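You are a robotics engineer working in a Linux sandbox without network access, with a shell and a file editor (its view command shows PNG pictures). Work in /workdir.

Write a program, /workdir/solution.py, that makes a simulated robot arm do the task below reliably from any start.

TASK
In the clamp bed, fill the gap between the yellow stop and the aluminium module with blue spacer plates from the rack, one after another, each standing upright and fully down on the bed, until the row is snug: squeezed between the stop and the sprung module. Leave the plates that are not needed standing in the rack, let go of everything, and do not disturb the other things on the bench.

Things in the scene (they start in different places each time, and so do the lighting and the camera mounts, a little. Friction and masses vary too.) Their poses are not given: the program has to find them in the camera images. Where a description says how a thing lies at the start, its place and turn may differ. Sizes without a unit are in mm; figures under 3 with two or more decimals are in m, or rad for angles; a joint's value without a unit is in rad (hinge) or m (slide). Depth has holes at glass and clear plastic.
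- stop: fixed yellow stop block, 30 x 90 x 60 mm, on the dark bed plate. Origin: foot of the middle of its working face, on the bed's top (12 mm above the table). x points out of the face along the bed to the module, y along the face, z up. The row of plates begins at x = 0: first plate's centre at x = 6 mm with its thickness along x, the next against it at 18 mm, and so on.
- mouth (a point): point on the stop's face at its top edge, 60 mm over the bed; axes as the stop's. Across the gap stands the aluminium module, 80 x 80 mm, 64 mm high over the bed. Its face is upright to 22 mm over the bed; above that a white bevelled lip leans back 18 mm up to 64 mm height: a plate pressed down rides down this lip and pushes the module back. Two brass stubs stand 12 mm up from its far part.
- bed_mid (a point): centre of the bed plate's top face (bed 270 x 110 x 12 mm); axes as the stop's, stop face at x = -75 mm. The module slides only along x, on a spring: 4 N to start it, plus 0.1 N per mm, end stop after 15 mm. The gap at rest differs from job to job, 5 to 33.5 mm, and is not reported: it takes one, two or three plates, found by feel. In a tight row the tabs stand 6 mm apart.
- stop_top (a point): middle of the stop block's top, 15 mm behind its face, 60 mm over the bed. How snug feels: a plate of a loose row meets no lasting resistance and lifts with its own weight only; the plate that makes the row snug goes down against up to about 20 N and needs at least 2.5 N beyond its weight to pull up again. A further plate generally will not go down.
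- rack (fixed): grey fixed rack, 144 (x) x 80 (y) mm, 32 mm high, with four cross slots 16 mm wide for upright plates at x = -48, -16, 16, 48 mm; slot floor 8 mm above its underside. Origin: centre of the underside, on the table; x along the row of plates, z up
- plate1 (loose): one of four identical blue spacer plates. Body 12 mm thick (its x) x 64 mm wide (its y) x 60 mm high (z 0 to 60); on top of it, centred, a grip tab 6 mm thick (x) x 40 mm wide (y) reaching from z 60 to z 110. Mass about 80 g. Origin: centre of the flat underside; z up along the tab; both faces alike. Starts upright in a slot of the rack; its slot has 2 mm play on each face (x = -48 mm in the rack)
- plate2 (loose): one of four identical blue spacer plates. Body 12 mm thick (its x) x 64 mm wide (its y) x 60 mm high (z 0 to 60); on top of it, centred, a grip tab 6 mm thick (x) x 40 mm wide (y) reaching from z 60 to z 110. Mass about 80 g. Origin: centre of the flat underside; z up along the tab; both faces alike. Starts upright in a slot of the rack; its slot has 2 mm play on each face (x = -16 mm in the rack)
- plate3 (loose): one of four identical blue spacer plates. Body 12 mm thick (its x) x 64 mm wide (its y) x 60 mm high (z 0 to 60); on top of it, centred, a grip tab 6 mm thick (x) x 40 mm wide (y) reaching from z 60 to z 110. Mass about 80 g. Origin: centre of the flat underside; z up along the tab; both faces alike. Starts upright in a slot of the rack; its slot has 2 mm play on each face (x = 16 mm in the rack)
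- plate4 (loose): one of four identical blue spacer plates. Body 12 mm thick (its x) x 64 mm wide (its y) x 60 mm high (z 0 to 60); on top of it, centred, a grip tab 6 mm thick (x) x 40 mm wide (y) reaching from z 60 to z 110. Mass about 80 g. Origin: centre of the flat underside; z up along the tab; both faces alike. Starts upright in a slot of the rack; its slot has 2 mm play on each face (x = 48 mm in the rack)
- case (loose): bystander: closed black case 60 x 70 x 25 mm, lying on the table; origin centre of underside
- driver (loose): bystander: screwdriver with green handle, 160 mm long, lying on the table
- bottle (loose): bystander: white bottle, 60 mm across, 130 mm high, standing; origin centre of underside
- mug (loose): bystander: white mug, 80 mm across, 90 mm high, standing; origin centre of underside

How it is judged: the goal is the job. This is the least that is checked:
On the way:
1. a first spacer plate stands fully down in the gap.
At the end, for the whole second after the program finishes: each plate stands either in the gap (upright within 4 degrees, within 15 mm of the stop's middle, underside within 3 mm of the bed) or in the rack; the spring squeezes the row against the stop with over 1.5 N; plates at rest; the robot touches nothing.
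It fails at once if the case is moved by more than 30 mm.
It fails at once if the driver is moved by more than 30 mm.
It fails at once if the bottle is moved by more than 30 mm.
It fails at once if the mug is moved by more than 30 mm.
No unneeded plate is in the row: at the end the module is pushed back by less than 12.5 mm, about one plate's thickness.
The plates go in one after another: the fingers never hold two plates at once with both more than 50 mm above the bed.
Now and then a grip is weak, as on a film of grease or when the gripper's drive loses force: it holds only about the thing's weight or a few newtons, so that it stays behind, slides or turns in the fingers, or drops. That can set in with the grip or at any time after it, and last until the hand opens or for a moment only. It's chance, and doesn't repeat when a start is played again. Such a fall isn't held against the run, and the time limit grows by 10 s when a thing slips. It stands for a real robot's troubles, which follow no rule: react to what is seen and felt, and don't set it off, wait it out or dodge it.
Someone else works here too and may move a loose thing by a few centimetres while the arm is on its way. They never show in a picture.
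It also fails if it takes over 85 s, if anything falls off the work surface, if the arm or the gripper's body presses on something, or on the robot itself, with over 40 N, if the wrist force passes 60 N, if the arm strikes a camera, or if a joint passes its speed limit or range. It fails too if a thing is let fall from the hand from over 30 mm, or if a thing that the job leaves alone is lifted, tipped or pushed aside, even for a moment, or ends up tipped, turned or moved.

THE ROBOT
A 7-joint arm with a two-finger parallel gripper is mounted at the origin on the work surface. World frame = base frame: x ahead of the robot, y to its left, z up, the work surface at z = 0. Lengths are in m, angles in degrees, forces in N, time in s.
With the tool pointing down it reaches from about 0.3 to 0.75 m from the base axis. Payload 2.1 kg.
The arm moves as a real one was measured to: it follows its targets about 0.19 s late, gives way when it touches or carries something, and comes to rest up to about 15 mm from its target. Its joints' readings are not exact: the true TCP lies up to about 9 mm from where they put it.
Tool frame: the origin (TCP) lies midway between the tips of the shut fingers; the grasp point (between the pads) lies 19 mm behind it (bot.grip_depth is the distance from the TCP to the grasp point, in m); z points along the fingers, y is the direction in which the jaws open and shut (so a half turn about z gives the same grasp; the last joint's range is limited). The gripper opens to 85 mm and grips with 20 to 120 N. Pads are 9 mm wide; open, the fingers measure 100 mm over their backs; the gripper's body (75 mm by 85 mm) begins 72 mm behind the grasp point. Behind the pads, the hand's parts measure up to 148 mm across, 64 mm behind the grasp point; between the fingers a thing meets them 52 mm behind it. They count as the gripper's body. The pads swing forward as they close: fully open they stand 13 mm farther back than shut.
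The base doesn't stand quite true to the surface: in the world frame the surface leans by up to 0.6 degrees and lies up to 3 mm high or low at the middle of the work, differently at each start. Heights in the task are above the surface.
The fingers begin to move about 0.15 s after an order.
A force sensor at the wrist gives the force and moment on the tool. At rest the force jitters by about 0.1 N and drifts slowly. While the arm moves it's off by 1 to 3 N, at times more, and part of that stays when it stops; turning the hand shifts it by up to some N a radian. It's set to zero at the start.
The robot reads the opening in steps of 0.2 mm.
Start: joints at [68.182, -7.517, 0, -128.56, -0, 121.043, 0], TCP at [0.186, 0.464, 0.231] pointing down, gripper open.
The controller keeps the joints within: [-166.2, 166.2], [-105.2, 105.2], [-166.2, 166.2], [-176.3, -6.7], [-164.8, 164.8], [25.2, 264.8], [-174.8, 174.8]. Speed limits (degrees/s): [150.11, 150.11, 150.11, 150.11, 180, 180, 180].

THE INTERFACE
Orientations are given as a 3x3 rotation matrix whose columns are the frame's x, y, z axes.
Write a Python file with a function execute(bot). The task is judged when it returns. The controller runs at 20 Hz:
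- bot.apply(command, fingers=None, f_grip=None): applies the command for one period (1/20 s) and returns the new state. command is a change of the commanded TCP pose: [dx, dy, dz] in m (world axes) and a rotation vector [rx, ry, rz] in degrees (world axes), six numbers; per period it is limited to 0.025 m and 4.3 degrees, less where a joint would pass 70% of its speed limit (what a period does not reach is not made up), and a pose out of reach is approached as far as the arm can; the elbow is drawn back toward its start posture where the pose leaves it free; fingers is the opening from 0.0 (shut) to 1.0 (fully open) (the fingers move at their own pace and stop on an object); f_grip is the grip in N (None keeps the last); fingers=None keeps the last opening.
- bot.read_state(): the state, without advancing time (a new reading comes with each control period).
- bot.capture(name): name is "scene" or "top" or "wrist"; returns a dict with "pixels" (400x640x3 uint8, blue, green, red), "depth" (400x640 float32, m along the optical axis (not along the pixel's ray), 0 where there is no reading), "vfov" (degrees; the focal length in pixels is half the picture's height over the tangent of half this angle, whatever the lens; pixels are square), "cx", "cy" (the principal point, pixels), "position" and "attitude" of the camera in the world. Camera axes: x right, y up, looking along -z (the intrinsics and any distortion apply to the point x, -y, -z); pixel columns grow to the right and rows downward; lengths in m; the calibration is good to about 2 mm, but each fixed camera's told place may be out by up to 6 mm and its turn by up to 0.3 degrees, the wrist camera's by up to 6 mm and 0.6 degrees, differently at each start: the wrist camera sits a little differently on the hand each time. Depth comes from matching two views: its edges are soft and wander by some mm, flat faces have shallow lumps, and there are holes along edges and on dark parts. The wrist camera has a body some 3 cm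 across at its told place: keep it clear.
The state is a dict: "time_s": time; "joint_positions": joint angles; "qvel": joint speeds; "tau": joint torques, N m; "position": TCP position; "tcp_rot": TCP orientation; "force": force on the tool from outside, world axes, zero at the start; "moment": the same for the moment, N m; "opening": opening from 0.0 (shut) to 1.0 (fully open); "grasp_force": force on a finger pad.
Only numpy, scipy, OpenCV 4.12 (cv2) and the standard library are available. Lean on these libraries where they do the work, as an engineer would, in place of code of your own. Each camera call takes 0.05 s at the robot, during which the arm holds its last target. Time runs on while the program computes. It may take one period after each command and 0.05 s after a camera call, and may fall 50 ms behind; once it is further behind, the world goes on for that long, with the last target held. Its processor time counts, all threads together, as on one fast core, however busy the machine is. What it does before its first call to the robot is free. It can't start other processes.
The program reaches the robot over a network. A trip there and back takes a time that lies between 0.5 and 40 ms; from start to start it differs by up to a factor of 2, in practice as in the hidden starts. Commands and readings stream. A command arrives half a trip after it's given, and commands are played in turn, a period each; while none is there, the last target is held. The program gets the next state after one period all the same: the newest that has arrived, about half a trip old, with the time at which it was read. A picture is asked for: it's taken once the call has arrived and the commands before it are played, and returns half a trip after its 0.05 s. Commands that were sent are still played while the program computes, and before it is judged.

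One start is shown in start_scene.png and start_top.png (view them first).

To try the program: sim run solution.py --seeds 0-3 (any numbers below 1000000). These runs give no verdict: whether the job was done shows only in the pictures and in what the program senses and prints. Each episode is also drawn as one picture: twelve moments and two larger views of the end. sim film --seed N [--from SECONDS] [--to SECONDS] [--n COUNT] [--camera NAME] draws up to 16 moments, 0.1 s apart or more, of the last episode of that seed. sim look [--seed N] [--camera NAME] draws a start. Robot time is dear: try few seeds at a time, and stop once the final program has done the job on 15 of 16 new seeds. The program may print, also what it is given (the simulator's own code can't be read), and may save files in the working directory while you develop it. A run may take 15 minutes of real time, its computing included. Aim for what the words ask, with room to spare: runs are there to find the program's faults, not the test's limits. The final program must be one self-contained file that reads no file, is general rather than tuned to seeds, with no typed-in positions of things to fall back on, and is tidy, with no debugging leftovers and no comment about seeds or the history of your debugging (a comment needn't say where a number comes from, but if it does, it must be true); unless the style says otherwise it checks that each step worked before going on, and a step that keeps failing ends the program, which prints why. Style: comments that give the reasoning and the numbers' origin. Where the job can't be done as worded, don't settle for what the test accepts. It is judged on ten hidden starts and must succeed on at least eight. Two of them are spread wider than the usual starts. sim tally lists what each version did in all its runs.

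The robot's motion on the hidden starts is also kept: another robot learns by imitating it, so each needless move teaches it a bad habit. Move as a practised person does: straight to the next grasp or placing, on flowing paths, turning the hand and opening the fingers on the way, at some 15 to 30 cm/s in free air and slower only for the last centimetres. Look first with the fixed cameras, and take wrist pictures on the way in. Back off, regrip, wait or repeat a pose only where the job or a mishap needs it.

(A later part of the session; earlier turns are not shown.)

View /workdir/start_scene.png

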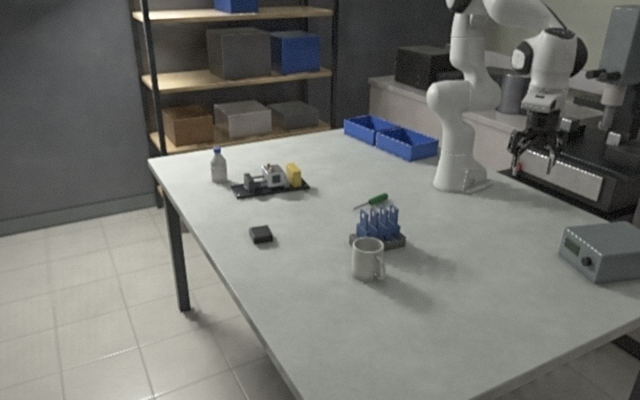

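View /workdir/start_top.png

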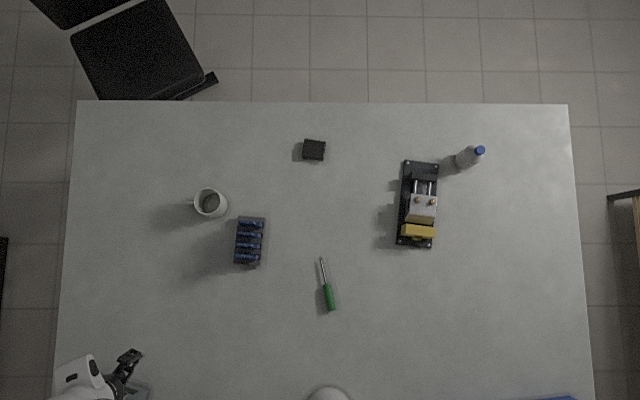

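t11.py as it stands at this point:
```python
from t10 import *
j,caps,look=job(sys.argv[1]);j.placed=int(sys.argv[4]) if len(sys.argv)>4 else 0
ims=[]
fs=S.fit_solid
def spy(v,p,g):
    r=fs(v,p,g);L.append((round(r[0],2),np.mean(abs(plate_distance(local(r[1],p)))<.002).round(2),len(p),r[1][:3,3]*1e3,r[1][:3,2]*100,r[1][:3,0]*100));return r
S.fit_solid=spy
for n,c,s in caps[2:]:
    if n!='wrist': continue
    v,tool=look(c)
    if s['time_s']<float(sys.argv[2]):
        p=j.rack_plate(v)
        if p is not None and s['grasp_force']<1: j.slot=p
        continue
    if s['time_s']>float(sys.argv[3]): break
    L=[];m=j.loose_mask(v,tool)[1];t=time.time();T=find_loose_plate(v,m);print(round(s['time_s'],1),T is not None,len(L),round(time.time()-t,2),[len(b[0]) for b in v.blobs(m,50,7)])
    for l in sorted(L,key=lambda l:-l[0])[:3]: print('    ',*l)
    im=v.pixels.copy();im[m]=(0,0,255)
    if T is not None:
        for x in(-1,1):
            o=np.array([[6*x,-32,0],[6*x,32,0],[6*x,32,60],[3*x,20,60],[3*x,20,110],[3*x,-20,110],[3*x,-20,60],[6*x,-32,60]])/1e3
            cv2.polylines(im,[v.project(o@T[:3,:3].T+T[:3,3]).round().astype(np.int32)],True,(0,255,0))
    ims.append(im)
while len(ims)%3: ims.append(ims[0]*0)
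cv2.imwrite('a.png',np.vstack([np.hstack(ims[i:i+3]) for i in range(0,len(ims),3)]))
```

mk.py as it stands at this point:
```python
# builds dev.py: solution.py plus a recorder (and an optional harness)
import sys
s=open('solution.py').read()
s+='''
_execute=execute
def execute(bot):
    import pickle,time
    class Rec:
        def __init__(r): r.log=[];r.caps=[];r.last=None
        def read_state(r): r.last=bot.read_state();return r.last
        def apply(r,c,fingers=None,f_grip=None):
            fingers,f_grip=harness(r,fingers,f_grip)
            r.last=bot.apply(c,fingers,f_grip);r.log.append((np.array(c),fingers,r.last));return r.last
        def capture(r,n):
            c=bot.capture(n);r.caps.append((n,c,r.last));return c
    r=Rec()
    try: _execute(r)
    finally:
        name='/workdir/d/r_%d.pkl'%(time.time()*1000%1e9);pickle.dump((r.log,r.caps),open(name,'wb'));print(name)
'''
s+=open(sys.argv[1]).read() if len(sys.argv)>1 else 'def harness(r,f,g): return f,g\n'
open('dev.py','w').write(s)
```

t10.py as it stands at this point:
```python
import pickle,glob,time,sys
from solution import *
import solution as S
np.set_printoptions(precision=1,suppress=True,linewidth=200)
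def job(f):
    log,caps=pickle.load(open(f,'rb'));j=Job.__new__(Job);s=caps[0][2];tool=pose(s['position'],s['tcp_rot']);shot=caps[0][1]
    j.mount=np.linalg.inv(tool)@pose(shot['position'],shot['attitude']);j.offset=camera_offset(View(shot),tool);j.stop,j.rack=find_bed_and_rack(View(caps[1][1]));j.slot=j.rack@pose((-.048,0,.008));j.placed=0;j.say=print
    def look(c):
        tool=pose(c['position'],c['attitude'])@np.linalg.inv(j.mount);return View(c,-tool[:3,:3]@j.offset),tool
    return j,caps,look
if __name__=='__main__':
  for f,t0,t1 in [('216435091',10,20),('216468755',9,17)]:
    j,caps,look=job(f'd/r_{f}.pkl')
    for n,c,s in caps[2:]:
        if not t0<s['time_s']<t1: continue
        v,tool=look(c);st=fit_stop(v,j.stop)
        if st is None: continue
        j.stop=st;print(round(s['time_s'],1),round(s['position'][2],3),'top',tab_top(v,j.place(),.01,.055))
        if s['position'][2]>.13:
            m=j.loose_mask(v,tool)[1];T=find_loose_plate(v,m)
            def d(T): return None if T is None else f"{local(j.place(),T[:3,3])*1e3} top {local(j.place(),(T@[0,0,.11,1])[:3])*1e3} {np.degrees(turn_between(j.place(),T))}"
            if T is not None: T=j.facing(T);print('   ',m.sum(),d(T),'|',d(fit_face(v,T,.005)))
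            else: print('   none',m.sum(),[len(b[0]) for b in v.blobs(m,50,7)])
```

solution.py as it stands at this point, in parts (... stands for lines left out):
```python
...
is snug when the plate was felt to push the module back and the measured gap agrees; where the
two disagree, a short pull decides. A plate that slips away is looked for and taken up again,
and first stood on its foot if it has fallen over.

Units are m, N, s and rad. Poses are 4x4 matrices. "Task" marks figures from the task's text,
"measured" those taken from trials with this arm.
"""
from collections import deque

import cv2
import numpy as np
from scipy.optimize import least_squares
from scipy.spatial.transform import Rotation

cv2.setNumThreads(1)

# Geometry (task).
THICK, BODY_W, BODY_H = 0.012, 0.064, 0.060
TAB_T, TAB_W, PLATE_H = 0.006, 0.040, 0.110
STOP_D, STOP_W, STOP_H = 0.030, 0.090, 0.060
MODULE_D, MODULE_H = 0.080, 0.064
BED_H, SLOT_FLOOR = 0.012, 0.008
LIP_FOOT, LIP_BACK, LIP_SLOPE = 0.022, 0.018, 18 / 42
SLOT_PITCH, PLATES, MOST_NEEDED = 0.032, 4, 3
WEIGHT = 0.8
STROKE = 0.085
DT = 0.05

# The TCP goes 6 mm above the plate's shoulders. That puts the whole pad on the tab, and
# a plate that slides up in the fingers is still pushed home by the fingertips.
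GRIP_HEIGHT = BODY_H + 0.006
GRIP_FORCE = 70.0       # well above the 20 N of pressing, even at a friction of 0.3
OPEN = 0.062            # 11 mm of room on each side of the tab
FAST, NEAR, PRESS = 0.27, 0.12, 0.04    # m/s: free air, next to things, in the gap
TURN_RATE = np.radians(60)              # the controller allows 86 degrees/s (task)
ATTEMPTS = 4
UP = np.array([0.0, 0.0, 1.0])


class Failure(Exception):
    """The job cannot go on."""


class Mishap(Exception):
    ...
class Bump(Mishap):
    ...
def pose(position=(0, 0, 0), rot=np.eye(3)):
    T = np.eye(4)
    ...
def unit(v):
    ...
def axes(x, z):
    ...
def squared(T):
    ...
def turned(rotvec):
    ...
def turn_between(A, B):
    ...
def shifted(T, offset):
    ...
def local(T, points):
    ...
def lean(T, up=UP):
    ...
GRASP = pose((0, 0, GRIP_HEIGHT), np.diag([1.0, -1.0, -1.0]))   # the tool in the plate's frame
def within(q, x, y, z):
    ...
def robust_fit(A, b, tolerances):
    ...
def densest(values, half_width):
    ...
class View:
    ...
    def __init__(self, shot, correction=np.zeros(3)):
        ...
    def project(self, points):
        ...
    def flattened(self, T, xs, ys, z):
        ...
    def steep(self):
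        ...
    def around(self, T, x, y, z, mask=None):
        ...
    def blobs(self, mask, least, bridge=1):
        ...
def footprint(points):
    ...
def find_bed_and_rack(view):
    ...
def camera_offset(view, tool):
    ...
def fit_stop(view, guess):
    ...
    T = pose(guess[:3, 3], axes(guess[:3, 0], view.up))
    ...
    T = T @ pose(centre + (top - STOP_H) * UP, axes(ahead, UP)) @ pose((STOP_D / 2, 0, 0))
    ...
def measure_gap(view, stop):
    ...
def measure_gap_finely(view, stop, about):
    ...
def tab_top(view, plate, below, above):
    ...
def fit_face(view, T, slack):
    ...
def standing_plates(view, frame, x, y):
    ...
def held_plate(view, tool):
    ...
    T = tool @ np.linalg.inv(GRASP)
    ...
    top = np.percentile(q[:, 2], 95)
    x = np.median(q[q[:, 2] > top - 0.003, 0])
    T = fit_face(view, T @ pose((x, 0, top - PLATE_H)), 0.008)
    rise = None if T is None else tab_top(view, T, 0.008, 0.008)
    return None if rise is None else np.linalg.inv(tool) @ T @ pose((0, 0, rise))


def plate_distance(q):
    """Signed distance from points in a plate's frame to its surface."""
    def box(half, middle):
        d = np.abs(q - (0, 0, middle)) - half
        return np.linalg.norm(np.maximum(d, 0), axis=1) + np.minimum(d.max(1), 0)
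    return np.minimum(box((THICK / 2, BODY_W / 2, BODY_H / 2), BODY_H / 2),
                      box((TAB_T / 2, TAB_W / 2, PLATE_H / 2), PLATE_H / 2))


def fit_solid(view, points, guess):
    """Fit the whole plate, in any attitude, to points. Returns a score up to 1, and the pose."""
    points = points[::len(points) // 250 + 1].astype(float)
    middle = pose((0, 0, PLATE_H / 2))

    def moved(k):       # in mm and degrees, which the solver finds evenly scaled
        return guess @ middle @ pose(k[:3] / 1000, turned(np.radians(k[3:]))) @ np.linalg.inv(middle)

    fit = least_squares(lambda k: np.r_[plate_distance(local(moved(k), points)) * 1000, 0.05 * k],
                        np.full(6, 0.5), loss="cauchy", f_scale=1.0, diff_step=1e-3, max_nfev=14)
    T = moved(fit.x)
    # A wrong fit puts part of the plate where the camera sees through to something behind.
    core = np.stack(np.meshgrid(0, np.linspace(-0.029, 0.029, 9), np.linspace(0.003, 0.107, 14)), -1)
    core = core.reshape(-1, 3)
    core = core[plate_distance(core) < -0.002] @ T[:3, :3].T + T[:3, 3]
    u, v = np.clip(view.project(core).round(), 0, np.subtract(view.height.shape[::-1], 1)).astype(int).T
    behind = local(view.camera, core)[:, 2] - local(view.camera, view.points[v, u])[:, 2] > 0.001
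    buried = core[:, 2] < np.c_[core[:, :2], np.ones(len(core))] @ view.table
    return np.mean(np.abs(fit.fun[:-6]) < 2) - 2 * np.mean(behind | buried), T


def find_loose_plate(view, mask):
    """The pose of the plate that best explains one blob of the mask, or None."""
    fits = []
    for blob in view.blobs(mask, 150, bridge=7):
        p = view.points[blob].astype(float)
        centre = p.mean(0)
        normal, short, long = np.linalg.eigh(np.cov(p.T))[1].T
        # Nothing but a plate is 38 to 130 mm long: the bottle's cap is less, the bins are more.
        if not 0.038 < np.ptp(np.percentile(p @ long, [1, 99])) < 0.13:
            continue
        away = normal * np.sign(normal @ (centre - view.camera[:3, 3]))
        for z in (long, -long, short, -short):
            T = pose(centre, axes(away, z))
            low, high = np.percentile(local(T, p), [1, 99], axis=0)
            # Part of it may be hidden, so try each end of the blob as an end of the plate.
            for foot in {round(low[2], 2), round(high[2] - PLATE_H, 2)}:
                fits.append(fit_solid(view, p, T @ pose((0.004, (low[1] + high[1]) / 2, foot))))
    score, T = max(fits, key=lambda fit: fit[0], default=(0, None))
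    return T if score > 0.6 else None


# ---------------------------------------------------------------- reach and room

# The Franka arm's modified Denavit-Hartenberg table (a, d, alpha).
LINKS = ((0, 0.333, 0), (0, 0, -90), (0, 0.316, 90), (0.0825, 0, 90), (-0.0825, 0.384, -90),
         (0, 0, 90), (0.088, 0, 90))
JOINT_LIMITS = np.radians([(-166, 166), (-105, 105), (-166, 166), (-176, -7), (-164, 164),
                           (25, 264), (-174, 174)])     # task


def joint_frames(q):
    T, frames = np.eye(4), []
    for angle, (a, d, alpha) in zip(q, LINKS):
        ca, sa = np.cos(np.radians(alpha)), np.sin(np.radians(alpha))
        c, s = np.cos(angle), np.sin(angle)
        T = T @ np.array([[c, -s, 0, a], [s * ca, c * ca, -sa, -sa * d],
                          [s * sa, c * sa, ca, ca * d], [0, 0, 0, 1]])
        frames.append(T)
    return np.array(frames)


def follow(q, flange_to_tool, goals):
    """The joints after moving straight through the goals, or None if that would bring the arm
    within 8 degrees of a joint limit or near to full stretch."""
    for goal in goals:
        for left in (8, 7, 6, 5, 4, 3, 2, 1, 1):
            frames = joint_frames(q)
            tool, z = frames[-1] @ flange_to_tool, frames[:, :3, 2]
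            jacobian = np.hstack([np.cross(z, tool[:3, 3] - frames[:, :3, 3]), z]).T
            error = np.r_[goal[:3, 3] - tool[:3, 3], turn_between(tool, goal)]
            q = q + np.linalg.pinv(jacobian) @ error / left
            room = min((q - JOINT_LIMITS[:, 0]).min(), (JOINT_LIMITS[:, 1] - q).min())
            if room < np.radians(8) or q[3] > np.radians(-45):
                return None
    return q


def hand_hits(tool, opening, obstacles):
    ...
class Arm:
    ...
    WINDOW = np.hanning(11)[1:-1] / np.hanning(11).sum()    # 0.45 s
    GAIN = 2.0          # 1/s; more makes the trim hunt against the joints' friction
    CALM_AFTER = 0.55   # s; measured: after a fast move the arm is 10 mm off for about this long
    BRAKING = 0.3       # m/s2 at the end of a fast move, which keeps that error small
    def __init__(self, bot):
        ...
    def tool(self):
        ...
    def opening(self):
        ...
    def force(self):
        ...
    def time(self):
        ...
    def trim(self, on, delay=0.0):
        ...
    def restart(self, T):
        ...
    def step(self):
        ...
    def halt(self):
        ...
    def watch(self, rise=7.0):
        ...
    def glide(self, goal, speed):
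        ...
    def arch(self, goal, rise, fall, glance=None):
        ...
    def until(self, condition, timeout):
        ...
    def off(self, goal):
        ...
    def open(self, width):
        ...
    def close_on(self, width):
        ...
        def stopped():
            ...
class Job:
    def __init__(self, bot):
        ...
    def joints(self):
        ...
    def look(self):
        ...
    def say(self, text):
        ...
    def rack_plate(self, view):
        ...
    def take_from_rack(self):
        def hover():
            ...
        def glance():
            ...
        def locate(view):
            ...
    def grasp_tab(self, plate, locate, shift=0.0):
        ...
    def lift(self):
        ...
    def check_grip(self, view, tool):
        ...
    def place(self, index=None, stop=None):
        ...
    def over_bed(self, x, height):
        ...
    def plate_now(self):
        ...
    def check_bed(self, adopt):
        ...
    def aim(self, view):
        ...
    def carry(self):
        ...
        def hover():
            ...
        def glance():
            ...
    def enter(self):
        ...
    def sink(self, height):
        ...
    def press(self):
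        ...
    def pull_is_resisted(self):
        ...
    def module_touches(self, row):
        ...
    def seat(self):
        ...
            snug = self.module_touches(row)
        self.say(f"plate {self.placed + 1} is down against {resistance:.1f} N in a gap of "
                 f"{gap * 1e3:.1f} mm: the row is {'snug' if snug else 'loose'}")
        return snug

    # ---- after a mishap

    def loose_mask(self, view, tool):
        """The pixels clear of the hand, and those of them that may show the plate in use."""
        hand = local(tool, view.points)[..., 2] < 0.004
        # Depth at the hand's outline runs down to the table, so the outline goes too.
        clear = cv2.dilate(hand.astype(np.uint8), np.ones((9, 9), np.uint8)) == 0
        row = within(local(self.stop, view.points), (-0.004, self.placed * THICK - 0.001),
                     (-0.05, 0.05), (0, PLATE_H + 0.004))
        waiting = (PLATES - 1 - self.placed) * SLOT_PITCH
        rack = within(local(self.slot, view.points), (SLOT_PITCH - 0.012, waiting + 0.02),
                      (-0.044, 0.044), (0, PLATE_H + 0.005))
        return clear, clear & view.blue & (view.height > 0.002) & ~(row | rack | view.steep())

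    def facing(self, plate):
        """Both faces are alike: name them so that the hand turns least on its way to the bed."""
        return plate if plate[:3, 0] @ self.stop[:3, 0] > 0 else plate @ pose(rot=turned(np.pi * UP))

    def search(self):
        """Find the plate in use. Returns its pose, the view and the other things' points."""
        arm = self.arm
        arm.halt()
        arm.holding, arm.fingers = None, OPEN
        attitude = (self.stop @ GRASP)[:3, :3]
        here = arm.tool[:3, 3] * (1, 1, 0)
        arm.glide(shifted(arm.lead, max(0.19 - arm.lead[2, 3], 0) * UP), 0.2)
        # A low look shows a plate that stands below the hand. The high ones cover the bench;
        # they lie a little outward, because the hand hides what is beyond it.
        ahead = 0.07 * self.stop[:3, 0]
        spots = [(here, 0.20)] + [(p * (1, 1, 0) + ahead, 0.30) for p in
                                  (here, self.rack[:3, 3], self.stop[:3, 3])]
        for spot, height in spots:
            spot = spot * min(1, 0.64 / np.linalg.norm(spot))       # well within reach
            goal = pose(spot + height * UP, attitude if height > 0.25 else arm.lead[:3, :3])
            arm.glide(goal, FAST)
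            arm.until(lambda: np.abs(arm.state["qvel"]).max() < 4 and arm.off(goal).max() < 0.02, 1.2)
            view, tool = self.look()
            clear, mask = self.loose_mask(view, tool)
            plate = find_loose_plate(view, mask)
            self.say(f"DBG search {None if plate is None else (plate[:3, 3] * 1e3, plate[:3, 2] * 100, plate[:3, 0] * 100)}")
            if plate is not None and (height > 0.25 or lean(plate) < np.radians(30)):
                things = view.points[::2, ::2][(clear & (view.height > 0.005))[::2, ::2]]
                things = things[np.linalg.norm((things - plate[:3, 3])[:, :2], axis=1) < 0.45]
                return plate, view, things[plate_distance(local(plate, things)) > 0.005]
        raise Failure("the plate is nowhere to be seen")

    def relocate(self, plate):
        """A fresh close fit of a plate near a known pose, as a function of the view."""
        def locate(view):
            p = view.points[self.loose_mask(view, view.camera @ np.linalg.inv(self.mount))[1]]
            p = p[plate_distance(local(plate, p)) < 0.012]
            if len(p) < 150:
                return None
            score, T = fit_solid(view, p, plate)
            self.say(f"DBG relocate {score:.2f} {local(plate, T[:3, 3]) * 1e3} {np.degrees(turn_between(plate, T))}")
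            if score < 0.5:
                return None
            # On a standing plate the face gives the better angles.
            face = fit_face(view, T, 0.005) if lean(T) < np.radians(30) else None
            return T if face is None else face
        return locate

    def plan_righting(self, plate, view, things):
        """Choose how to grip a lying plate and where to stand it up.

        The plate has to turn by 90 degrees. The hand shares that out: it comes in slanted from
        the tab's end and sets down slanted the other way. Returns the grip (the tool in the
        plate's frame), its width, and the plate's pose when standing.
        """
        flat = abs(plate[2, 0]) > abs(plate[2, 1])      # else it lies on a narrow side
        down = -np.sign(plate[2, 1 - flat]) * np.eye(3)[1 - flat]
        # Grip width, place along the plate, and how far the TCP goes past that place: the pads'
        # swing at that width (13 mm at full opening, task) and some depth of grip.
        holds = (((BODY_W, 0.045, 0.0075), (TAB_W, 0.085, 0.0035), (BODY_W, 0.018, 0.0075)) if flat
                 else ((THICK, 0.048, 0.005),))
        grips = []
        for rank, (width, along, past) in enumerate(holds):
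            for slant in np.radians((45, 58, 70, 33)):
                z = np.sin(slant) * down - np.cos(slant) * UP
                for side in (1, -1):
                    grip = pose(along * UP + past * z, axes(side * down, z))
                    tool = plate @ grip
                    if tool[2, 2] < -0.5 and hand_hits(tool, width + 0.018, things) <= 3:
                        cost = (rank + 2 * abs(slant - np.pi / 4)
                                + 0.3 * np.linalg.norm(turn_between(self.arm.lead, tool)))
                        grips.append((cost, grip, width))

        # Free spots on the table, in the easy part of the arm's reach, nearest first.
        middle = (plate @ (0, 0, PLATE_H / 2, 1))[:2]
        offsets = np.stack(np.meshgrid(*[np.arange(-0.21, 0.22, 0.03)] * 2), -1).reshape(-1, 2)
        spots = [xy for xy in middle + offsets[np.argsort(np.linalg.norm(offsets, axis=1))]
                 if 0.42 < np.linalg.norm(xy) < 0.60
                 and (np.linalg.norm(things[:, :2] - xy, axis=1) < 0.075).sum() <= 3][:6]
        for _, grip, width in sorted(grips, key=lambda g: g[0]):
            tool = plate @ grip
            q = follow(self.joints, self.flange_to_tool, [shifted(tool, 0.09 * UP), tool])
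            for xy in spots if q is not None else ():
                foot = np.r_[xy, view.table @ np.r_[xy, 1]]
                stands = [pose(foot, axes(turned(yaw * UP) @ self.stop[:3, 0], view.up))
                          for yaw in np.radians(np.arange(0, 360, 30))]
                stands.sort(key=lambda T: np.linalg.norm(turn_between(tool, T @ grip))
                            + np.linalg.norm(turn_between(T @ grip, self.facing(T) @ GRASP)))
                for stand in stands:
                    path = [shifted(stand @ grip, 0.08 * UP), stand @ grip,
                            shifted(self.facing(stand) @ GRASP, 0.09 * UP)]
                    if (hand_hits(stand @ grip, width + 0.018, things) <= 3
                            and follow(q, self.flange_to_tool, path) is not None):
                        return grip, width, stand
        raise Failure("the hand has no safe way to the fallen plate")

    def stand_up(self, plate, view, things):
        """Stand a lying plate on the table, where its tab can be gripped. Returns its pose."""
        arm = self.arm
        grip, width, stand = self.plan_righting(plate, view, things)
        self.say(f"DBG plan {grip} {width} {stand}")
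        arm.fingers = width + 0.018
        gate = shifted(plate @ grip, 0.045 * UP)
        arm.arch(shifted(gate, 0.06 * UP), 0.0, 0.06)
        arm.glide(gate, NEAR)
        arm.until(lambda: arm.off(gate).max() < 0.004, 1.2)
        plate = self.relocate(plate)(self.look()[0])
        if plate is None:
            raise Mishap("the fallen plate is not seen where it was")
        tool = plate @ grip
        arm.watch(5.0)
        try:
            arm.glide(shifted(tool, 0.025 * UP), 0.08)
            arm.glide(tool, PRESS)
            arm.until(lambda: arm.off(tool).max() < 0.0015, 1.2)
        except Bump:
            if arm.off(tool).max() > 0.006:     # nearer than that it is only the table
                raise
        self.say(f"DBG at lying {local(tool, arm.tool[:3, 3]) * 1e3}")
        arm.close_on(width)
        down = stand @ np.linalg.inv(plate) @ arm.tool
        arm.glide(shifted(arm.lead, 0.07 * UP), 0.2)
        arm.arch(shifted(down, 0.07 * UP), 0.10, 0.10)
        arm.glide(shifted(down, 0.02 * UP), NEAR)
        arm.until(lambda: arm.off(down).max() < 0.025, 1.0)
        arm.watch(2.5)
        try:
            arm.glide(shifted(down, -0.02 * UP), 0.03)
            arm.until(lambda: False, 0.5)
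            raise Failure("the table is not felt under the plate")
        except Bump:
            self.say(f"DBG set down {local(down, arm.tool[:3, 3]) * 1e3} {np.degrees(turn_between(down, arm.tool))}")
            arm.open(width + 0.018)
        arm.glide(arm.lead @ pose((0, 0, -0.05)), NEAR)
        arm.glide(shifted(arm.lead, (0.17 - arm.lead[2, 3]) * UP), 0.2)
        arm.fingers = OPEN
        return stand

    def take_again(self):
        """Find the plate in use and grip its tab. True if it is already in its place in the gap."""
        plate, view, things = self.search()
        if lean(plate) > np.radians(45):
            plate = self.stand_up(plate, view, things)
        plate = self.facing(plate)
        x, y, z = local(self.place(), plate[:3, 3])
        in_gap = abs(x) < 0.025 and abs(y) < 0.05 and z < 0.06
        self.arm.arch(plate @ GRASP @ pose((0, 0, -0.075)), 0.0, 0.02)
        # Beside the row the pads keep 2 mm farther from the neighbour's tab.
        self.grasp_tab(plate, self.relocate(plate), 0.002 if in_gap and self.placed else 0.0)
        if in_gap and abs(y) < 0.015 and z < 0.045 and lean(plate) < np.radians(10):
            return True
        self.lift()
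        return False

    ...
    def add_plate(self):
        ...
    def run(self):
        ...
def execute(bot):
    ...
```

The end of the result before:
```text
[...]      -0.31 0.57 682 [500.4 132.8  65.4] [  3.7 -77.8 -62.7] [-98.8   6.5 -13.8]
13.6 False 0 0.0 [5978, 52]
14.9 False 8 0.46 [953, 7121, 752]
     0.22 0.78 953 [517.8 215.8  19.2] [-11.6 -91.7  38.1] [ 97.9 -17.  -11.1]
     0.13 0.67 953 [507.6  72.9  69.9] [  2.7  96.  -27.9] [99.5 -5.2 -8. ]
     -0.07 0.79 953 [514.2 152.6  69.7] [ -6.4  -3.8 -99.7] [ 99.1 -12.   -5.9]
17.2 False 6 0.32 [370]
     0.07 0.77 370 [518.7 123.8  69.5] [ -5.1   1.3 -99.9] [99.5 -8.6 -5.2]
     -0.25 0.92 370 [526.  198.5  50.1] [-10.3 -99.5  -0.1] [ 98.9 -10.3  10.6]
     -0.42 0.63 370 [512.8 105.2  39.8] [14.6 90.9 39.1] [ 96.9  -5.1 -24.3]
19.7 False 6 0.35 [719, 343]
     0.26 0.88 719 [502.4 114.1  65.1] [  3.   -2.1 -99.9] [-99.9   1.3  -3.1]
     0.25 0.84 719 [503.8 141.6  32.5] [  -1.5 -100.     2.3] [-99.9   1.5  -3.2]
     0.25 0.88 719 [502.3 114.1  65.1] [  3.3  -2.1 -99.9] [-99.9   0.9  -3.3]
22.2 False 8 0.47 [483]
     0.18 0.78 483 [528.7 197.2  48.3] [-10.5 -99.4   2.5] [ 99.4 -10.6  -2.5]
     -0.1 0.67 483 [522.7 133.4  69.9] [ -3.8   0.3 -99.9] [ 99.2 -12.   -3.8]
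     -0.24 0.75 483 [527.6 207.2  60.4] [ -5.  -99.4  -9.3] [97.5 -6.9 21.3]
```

```bash
cd /workdir; python3 - <<'E'
s=open('solution.py').read()
def rep(a,b):
    global s
    assert s.count(a)==1,a
    s=s.replace(a,b)
def between(a,b,new):
    global s
    i=s.index(a);j=s.index(b,i);s=s[:i]+new+s[j:]
rep("from scipy.optimize import least_squares\n","")
between("def plate_distance(q)","# ---------------------------------------------------------------- reach",'''def plate_distance(q):
    """Signed distance from points in a plate's frame to its surface."""
    def box(*size):
        x, y, z = (np.abs(q[..., 0]) - size[0] / 2, np.abs(q[..., 1]) - size[1] / 2,
                   np.abs(q[..., 2] - size[2] / 2) - size[2] / 2)
        outside = np.sqrt(np.maximum(x, 0) ** 2 + np.maximum(y, 0) ** 2 + np.maximum(z, 0) ** 2)
        return outside + np.minimum(np.maximum(np.maximum(x, y), z), 0)
    return np.minimum(box(THICK, BODY_W, BODY_H), box(TAB_T, TAB_W, PLATE_H))


def fit_solid(view, points, guesses):
    """Fit the whole plate, in any attitude, to points. Returns a score up to 1, and the pose.

    Gauss-Newton on the distance to the surface, for all guesses at once to save time. Seen
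    edge on, a plate's tilt is ill defined, so each guess is also tried resting squarely on
    one of its sides, and such a fit is preferred unless a tilted one is clearly better.
    """
    points = points[::len(points) // 200 + 1].astype(float)
    centre = points.mean(0)
    resting = []
    for T in guesses:
        side = np.abs(view.up @ T[:3, :3]).argmax()
        axis = T[:3, side] * np.sign(T[:3, side] @ view.up)
        square = Rotation.align_vectors([view.up], [axis])[0].as_matrix()
        resting.append(pose(centre, square) @ pose(-centre) @ T)
    poses = np.array(list(guesses) + resting)
    rests = np.arange(len(poses)) >= len(guesses)
    R, origin = poses[:, :3, :3], poses[:, :3, 3]
    damping = np.diag([1, 1, 1, 1e-3, 1e-3, 1e-3]) + rests[:, None, None] * np.diag([0, 0, 0, 1e3, 1e3, 0])
    for scale in np.geomspace(0.008, 0.0015, 14):
        q = (points - origin[:, None]) @ R
        distance = plate_distance(q)
        normals = np.stack([plate_distance(q + 1e-5 * e) - distance for e in np.eye(3)], -1) / 1e-5
        normals = normals @ R.transpose(0, 2, 1)
        J = np.concatenate([normals, np.cross(points - centre, normals)], -1)
        weighted = J.transpose(0, 2, 1) / (1 + (distance[:, None] / scale) ** 2)
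        change = np.linalg.solve(weighted @ J + damping, weighted @ distance[..., None])[..., 0]
        turn = turned(change[:, 3:])
        R, origin = turn @ R, centre + change[:, :3] + (turn @ (origin - centre)[..., None])[..., 0]

    # A wrong fit puts part of the plate in the table, or where the camera sees something behind.
    core = np.stack(np.meshgrid(0, np.linspace(-0.029, 0.029, 9), np.linspace(0.003, 0.107, 14)), -1)
    core = core[plate_distance(core) < -0.002] @ R.transpose(0, 2, 1) + origin[:, None]
    nearest = cv2.erode(np.nan_to_num(view.depth), np.ones((3, 3), np.uint8))
    u, v = np.moveaxis(np.clip(view.project(core).round(), 0, np.subtract(nearest.shape[::-1], 1)), -1, 0)
    wrong = ((nearest[v.astype(int), u.astype(int)] > 0.002 - local(view.camera, core)[..., 2])
             | (core[..., 2] < core[..., :2] @ view.table[:2] + view.table[2]))
    distance = plate_distance((points - origin[:, None]) @ R)
    scores = np.exp(-(distance / 0.0025) ** 2).mean(1) - 2 * wrong.mean(1) - 0.06 * ~rests
    best = scores.argmax()
    return scores[best], pose(origin[best], R[best])


def find_loose_plate(view, mask):
    """The pose of the plate that best explains one blob of the mask, or None."""
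    fits = []
    for blob in view.blobs(mask, 120, bridge=9):
        p = view.points[blob].astype(float)
        centre = p.mean(0)
        _, along, length, _ = footprint(p)
        if length < 0.038:      # the bottle's cap
            continue
        # Guess that the plate's axes are the blob's own, or else level and upright.
        guesses = []
        for frame in (np.linalg.eigh(np.cov(p.T))[1].T, axes(along, view.up).T):
            for x, z in permutations(frame, 2):
                away = x * np.sign(x @ (centre - view.camera[:3, 3]))
                for T in (pose(centre, axes(away, z)), pose(centre, axes(away, -z))):
                    low, high = np.percentile(local(T, p), [3, 97], axis=0)
                    if (high - low > (THICK + 0.012, BODY_W + 0.018, PLATE_H + 0.018)).any():
                        continue
                    # Part of it may be hidden, so each end of the blob is tried as an edge.
                    for y in {round(low[1] + BODY_W / 2, 2), round(high[1] - BODY_W / 2, 2)}:
                        for foot in {round(low[2], 2), round(high[2] - PLATE_H, 2)}:
                            guesses.append(T @ pose((0.003, y, foot)))
        if guesses:
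            fits.append(fit_solid(view, p, guesses))
    score, T = max(fits, key=lambda fit: fit[0], default=(0, None))
    return T if score > 0.55 else None


''')
rep("from collections import deque\n","from collections import deque\nfrom itertools import permutations\n")
rep("fit_solid(view, p, plate)","fit_solid(view, p, [plate])")
open('solution.py','w').write(s)
E
OMP_NUM_THREADS=1 python3 t11.py d/r_216703117.pkl 7 99; OMP_NUM_THREADS=1 python3 t10.py | grep '|\|none'
```

View /workdir/a.png

```text
7.7 True 1 0.06 [906]
     0.89 0.95 906 [512.8  89.6  37.9] [  1.8 100.   -0.6] [-100.     1.8   -0.6]
9.0 True 1 0.05 [489, 404]
     0.83 0.89 489 [513.9  85.8  37. ] [  2.7 100.   -0.8] [100.   -2.7   0.7]
10.7 True 1 0.1 [682, 212]
     0.85 0.93 682 [502.2  81.8  33.4] [ 9.7 99.5 -1.4] [-99.5   9.7  -0.3]
13.6 False 0 0.03 [5978, 52]
14.9 False 1 0.11 [953, 7121, 752]
     0.53 0.77 953 [516.9 181.7  38.4] [-12.8 -99.2   0.5] [ 99.2 -12.8  -1.8]
17.2 True 1 0.08 [370]
     0.86 0.96 370 [516.8  88.4  37.7] [ 3.3 99.9 -0.8] [99.9 -3.3  0.6]
19.7 True 1 0.05 [719, 343]
     0.78 0.9 719 [502.5  81.4  33.6] [ 3.9 99.9 -1.5] [-99.9   3.9  -0.4]
22.2 True 1 0.08 [483]
     0.9 0.96 483 [520.8  87.6  38.2] [  2.7 100.   -0.4] [100.   -2.7   0.7]
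   none 661 [580, 81]
    651 [ 5.5  2.8 -0.1] top [  5.5   2.8 109.9] [-0.   0.   2.2] | [ 5.6  2.8 -0.1] top [  5.3   2.8 109.9] [-0.  -0.1  1.3]
   none 507 [505]
    607 [ 5.5 -2.2  0. ] top [  5.5  -2.2 110. ] [-0.   0.   1.6] | [ 5.2 -2.2  0. ] top [  5.4  -2.2 110. ] [0.  0.1 0.9]
    1315 [ 2.   3.6 -0.1] top [  2.    3.6 109.9] [ 0.   0.  -0.5] | [ 0.1  3.6 -0.1] top [  2.5   3.6 109.9] [ 0.2  1.2 -0.6]
    683 [6.2 7.5 0. ] top [  1.3   4.7 109.9] [ 1.1 -2.7 -1.9] | [-0.4  7.7 -0.3] top [  3.2   5.  109.6] [1.7 1.7 2.5]
    1140 [ 1.7 -0.7  0. ] top [  1.7  -0.8 110. ] [0.  0.  1.3] | [ 2.8 -0.7  0. ] top [  1.   -0.8 110. ] [-0.1 -0.9  2.3]
```

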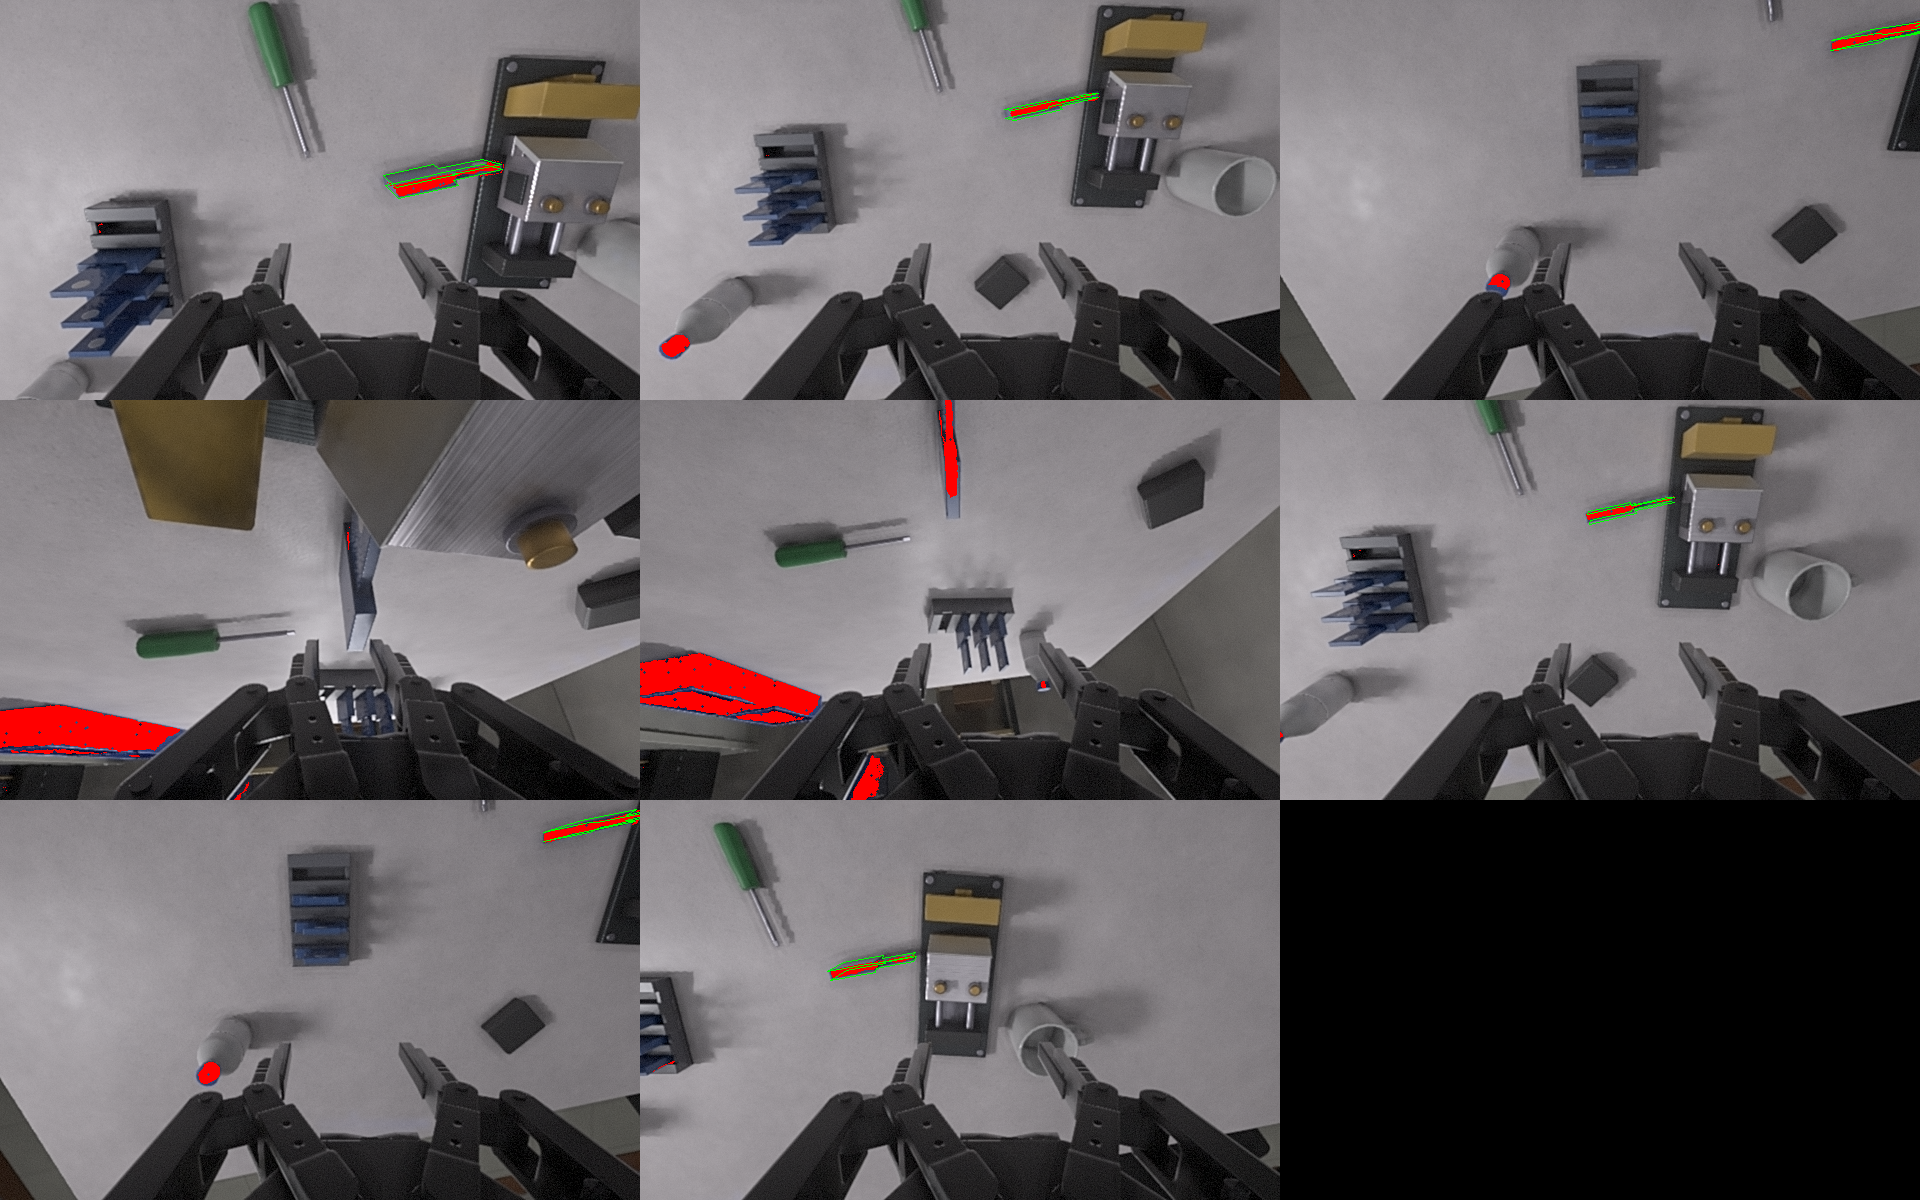

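```bash
cd /workdir; python3 - <<'E'
s=open('solution.py').read()
def rep(a,b):
    global s
    assert s.count(a)==1,a
    s=s.replace(a,b)
def between(a,b,new):
    global s
    i=s.index(a);j=s.index(b,i);s=s[:i]+new+s[j:]
rep('''        _, along, length, _ = footprint(p)
        if length < 0.038:      # the bottle's cap
            continue
        # Guess that the plate's axes are the blob's own, or else level and upright.
''','''        along = footprint(p)[1]
        # Guess that the plate's axes are the blob's own, or else level and upright. A blob too
        # large for any of them is a bin; the bottle's cap gets a poor score.
''')
rep('''for y in {round(low[1] + BODY_W / 2, 2), round(high[1] - BODY_W / 2, 2)}:''','''for y in {0, round(low[1] + BODY_W / 2, 2), round(high[1] - BODY_W / 2, 2)}:''')
between("    def loose_mask(","    def facing(",'''    def loose_mask(self, view):
        """The pixels that may show the plate in use: blue, but not of the row or the rack."""
        row = within(local(self.stop, view.points), (-0.004, self.placed * THICK - 0.001),
                     (-0.05, 0.05), (0, PLATE_H + 0.004))
        waiting = (PLATES - 1 - self.placed) * SLOT_PITCH
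        rack = within(local(self.slot, view.points), (SLOT_PITCH - 0.012, waiting + 0.02),
                      (-0.044, 0.044), (0, PLATE_H + 0.005))
        return view.blue & (view.height > 0.002) & ~(row | rack | view.steep())

''')
between("    def search(","    def relocate(",'''    def survey(self, spot, height, attitude):
        """Look down from a place. Returns the view, the plate in use or None, and the points
        of everything that stands on the table."""
        arm = self.arm
        spot = spot * (1, 1, 0)
        goal = pose(spot * min(1, 0.64 / np.linalg.norm(spot)) + height * UP, attitude)  # in reach
        arm.glide(goal, FAST)
        arm.until(lambda: np.abs(arm.state["qvel"]).max() < 4 and arm.off(goal).max() < 0.02, 1.2)
        view, tool = self.look()
        # Depth at the hand's outline runs down to the table, so the outline is left out too.
        hand = (local(tool, view.points)[..., 2] < 0.004).astype(np.uint8)
        clear = cv2.dilate(hand, np.ones((9, 9), np.uint8)) == 0
        plate = find_loose_plate(view, clear & self.loose_mask(view))
        self.say(f"DBG search {None if plate is None else (plate[:3, 3] * 1e3, plate[:3, 2] * 100, plate[:3, 0] * 100)}")
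        return view, plate, view.points[::2, ::2][(clear & (view.height > 0.005))[::2, ::2]]

    def search(self):
        """Find the plate in use. Returns its pose, the last view and the other things' points."""
        arm = self.arm
        arm.halt()
        arm.holding, arm.fingers = None, OPEN
        attitude, here = (self.stop @ GRASP)[:3, :3], arm.tool[:3, 3]
        arm.glide(shifted(arm.lead, max(0.19 - arm.lead[2, 3], 0) * UP), 0.2)
        plate = None
        if arm.lead[2, 2] < -0.95:      # a low look is enough for a plate that still stands
            view, plate, things = self.survey(here, 0.20, arm.lead[:3, :3])
            if plate is not None and lean(plate) < STANDING:
                return plate, view, things
        # The high looks lie a little outward, because the hand hides what is beyond it.
        ahead = 0.07 * self.stop[:3, 0]
        spots = [here, self.rack[:3, 3], self.stop[:3, 3]]
        for _ in range(len(spots) + 1):
            if plate is None and not spots:
                break
            spot = spots.pop(0) if plate is None else plate[:3, 3] + plate[:3, 2] * PLATE_H / 2
            view, plate, things = self.survey(spot + ahead, 0.30, attitude)
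            # Only a look from above it shows all that the hand could meet around the plate.
            if plate is not None and np.linalg.norm((plate[:3, 3] - spot)[:2]) < 0.12:
                q = local(plate, things)
                return plate, view, things[(plate_distance(q) > 0.005) & (np.abs(q).max(1) < 0.45)]
        raise Failure("the plate is nowhere to be seen")

''')
rep("view.points[self.loose_mask(view, view.camera @ np.linalg.inv(self.mount))[1]]","view.points[self.loose_mask(view)]")
rep("ATTEMPTS = 4\n","STANDING = np.radians(40)     # up to this lean the hand can take a plate along its axis\nATTEMPTS = 4\n")
between("    def plan_righting(","    def stand_up(",'''    def plan_righting(self, plate, view, things):
        """Choose how to grip a lying plate and where to put it.

        The plate has to turn by 90 degrees. The hand shares that out: it comes in slanted from
        the tab's end and sets down slanted the other way. Where there is no room for that, it
        comes straight down and first lays the plate in the open, its tab towards the robot.
        Returns the grip (the tool in the plate's frame), its width, and the plate's new pose.
        """
        flat = abs(plate[2, 0]) > abs(plate[2, 1])      # else it lies on a narrow side
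        down = -np.sign(plate[2, 1 - flat]) * np.eye(3)[1 - flat]
        # Grip width, place along the plate, and how far the TCP goes past the plate's middle:
        # the pads' swing at that width (13 mm at full opening, task) and some depth of grip.
        holds = (((BODY_W, 0.045, 0.0075), (TAB_W, 0.085, 0.0035), (BODY_W, 0.018, 0.0075)) if flat
                 else ((THICK, 0.045, 0.0), (THICK, 0.020, -0.010), (TAB_T, 0.085, 0.0)))
        grips = []
        for rank, (width, along, past) in enumerate(holds):
            for slant in (45, 58, 70, 33, 90):
                z = np.sin(np.radians(slant)) * down - np.cos(np.radians(slant)) * UP
                for side in (1, -1):
                    grip = pose(along * UP + past * z, axes(side * (down + UP), z))
                    tool = plate @ grip
                    if tool[2, 2] < -0.5 and hand_hits(tool, width + SPARE, things) <= 3:
                        cost = (rank + abs(slant - 45) / 30 + 5 * (slant == 90)
                                + 0.3 * np.linalg.norm(turn_between(self.arm.lead, tool)))
                        grips.append((cost, grip, width, slant < 90))

        # Free spots on the table, in the easy part of the arm's reach, nearest first.
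        middle = (plate @ (0, 0, PLATE_H / 2, 1))[:2]
        offsets = np.stack(np.meshgrid(*[np.arange(-0.21, 0.22, 0.03)] * 2), -1).reshape(-1, 2)
        spots = [xy for xy in middle + offsets[np.argsort(np.linalg.norm(offsets, axis=1))]
                 if 0.42 < np.linalg.norm(xy) < 0.60
                 and (np.linalg.norm(things[:, :2] - xy, axis=1) < 0.085).sum() <= 3][:6]
        for _, grip, width, stands in sorted(grips, key=lambda g: g[0]):
            tool = plate @ grip
            q = follow(self.joints, self.flange_to_tool, [shifted(tool, 0.09 * UP), tool])
            for xy in spots if q is not None else ():
                spot = pose(np.r_[xy, view.table @ np.r_[xy, 1]], axes(np.r_[xy, 0], view.up))
                if stands:
                    goals = [spot @ pose(rot=turned(yaw * UP)) for yaw in np.radians(range(0, 360, 30))]
                    goals.sort(key=lambda T: np.linalg.norm(turn_between(tool, T @ grip))
                               + np.linalg.norm(turn_between(T @ grip, self.facing(T) @ GRASP)))
                else:
                    lying = pose((0, 0, (THICK if flat else BODY_W) / 2), axes(-UP, -down).T)
                    goals = [spot @ pose(rot=turned(yaw * UP)) @ lying @ pose((0, 0, -PLATE_H / 2))
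                             for yaw in np.radians((0, 45, -45, 180))]
                for goal in goals:
                    path = [shifted(goal @ grip, 0.08 * UP), goal @ grip]
                    if stands:
                        path.append(shifted(self.facing(goal) @ GRASP, 0.09 * UP))
                    if (hand_hits(goal @ grip, width + SPARE, things) <= 3
                            and follow(q, self.flange_to_tool, path) is not None):
                        return grip, width, goal
        raise Failure("the hand has no safe way to the fallen plate")

''')
s=s.replace("width + 0.018","width + SPARE")
rep("FAST, NEAR, PRESS =","SPARE = 0.018           # the same room, in all, around a fallen plate; the stroke allows no more\nFAST, NEAR, PRESS =")
rep('''"""Stand a lying plate on the table, where its tab can be gripped. Returns its pose."""''','''"""Move a lying plate as plan_righting says. Returns its new pose."""''')
rep('''        plate = self.relocate(plate)(self.look()[0])
        if plate is None:
            raise Mishap("the fallen plate is not seen where it was")
''','''        closer = self.relocate(plate)(self.look()[0])
        if closer is not None:      # glare can hide it from this slant; the first fix is fair
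            plate = closer
''')
rep('''        if lean(plate) > np.radians(45):
            plate = self.stand_up(plate, view, things)
''','''        if lean(plate) > STANDING:
            plate = self.stand_up(plate, view, things)
        if lean(plate) > STANDING:      # it has only been laid in the open
            plate = self.stand_up(*self.search())
        if lean(plate) > STANDING:
            raise Failure("the fallen plate cannot be stood up")
''')
open('solution.py','w').write(s)
E
sed -i 's/j.loose_mask(v,tool)\[1\]/(j.loose_mask(v)\&~(local(tool,v.points)[...,2]<.004))/' t10.py t11.py
OMP_NUM_THREADS=1 python3 t10.py | grep '|\|none'; python3 -c "
from solution import *
for d in np.eye(3)[:2]:
  for s in (1,-1): R=axes(-UP,-s*d).T; print(R@(s*d),R@UP)"
python3 mk.py h_drop.py; sim run dev.py --seeds 4
```

```text
   none 661 [580, 81]
    651 [ 5.5  2.8 -0.1] top [  5.5   2.8 109.9] [-0.   0.   2.2] | [ 5.6  2.8 -0.1] top [  5.3   2.8 109.9] [-0.  -0.1  1.3]
   none 507 [505]
    607 [ 5.5 -2.2  0. ] top [  5.5  -2.2 110. ] [-0.   0.   1.6] | [ 5.2 -2.2  0. ] top [  5.4  -2.2 110. ] [0.  0.1 0.9]
    1385 [ 2.   3.6 -0.1] top [  2.    3.6 109.9] [ 0.   0.  -0.5] | [ 0.1  3.6 -0.1] top [  2.5   3.6 109.9] [ 0.2  1.2 -0.6]
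    683 [6.2 7.5 0. ] top [  1.3   4.7 109.9] [ 1.1 -2.7 -1.9] | [-0.4  7.7 -0.3] top [  3.2   5.  109.6] [1.7 1.7 2.5]
    1176 [ 1.7 -0.7  0. ] top [  1.7  -0.8 110. ] [0.  0.  1.3] | [ 2.8 -0.7  0. ] top [  1.   -0.8 110. ] [-0.1 -0.9  2.3]
[ 0.  0. -1.] [-1.  0.  0.]
[ 0.  0. -1.] [-1.  0.  0.]
[ 0.  0. -1.] [-1.  0.  0.]
[ 0.  0. -1.] [-1.  0.  0.]
seed 4: ran (41.65 s)
  peaks (forces smoothed over 0.04 s; joint_speed as a share of its limit): {'wrist_N': 12.26, 'joint_speed': 0.48}
  printed:
      5.5 s: DBG held True [-3.7 -0.   3.7] [-0.  -3.  -0.4] grip 11
      5.5 s: DBG lift slid 1.8
      6.9 s: the plate left the fingers
      7.8 s: DBG search (array([501.2,  80.7,  37.9]), array([-16.5,  98.6,  -0.7]), array([98.6, 16.5,  0.5]))
      9.1 s: DBG search (array([507.7,  74.6,  37.7]), array([-16.2,  98.7,  -0.8]), array([98.7, 16.3,  0.6]))
      9.1 s: DBG plan [[ 0.  -1.   0.   0. ]
     [-0.5  0.   0.8  0. ]
     [-0.8 -0.  -0.5  0. ]
     [ 0.   0.   0.   1. ]] 0.012 [[ 0.8 -0.6 -0.   0.5]
     [ 0.6  0.8  0.   0.1]
     [ 0.  -0.   1.   0. ]
     [ 0.   0.   0.   1. ]]
     11.6 s: DBG relocate 0.96 [-10.   -0.8   8.1] [ 0.1  1.2 -2.2]
     13.0 s: DBG at lying [ 1.2 -0.9  0.3]
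     17.7 s: DBG set down [5.8 0.2 3.7] [ 0.2 -0.2  0.2]
     20.9 s: DBG relocate 0.10 [ 2.7  1.9 -0.9] [ 0.2 -0.1  4.5]
     20.9 s: the plate is not seen where it was
     22.5 s: DBG search (array([537.3,  71.4,   5.8]), array([ -0.8,   0.4, 100. ]), array([77.2, 63.5,  0.3]))
     23.0 s: DBG relocate 0.91 [ 0.   0.4 -0.1] [ 0.   0.  -0.1]
     24.9 s: DBG held True [ 0.3 -0.   1.4] [ 0.  -0.3 -0.2] grip 71
     24.9 s: DBG lift slid -0.5
     25.9 s: DBG held True [ 0.3 -0.   1.3] [ 0.  -0.5 -0. ] grip 71
     25.9 s: DBG stop [11.1 -8.1  5.4] [-0.2 -0.4 -2.4] gap 0.019769136583897267
     25.9 s: DBG slack 0.0 entry 5.0
     26.6 s: DBG held True [0.3 0.  1.4] [ 0.  -0.3  0.2] grip 71
     26.6 s: DBG stop [1.5 6.3 0.4] [ 0.   0.1 -0.3] gap None
     26.6 s: DBG slack 0.0 entry 5.0
     27.7 s: DBG entered [ 3.   0.  50.9]
     29.0 s: DBG pressed [ 0.3 -0.3 -0.3] push 5.3 rise -4.410513375628644e-05 drag [ 0.3  0.8  0.1  0.6  0.7  0.4  0.1 -0.2  0.2  0.3  0.   0.3  0.3  0.3  0.5  0.1 -0.  -0.  -0.   1.   0.7]
     29.7 s: DBG after -7.71050325740208e-06 gap None
     29.7 s: plate 1 is down against 0.6 N in a gap of 19.8 mm: the row is loose
     34.0 s: DBG held True [-0.7 -0.   0.2] [-0.   0.9  0.9] grip 71
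     34.0 s: DBG lift slid -0.3
     35.9 s: DBG held True [-0.6 -0.   0.3] [0.  1.  0.5] grip 71
     35.9 s: DBG stop [-1.7 -7.9 -0.4] [-0.1 -0.   0. ] gap 0.019857925782221265
     36.7 s: DBG held True [-0.7 -0.   0.3] [-0.   1.   0.7] grip 71
     36.7 s: DBG stop [ 0.5  0.1 -0.5] [ 0.  -0.  -0.1] gap 0.019043451754295563
     36.7 s: DBG slack 0.1 entry 5.1
     37.6 s: DBG entered [ 2.5 -0.4 50.8]
     39.1 s: DBG pressed [-0.6  0.4 -0.3] push 11.4 rise -2.1218516257762166e-05 drag [0.1 0.2 0.5 0.9 0.6 0.4 0.4 0.4 1.6 5.3 5.7 6.1 6.7 6.2 6.1 6.3 6.7 6.6 3.2 3.7 3.8 3.7 3.5 3.2 3.8]
     40.3 s: DBG after 0.00030802200578522454 gap 0.02385468750000002
     40.3 s: plate 2 is down against 6.3 N in a gap of 19.8 mm: the row is snug
    /workdir/d/r_216942914.pkl
seed 4 drawn, picture: /workdir/pics/film_18_4.png
1 run
```

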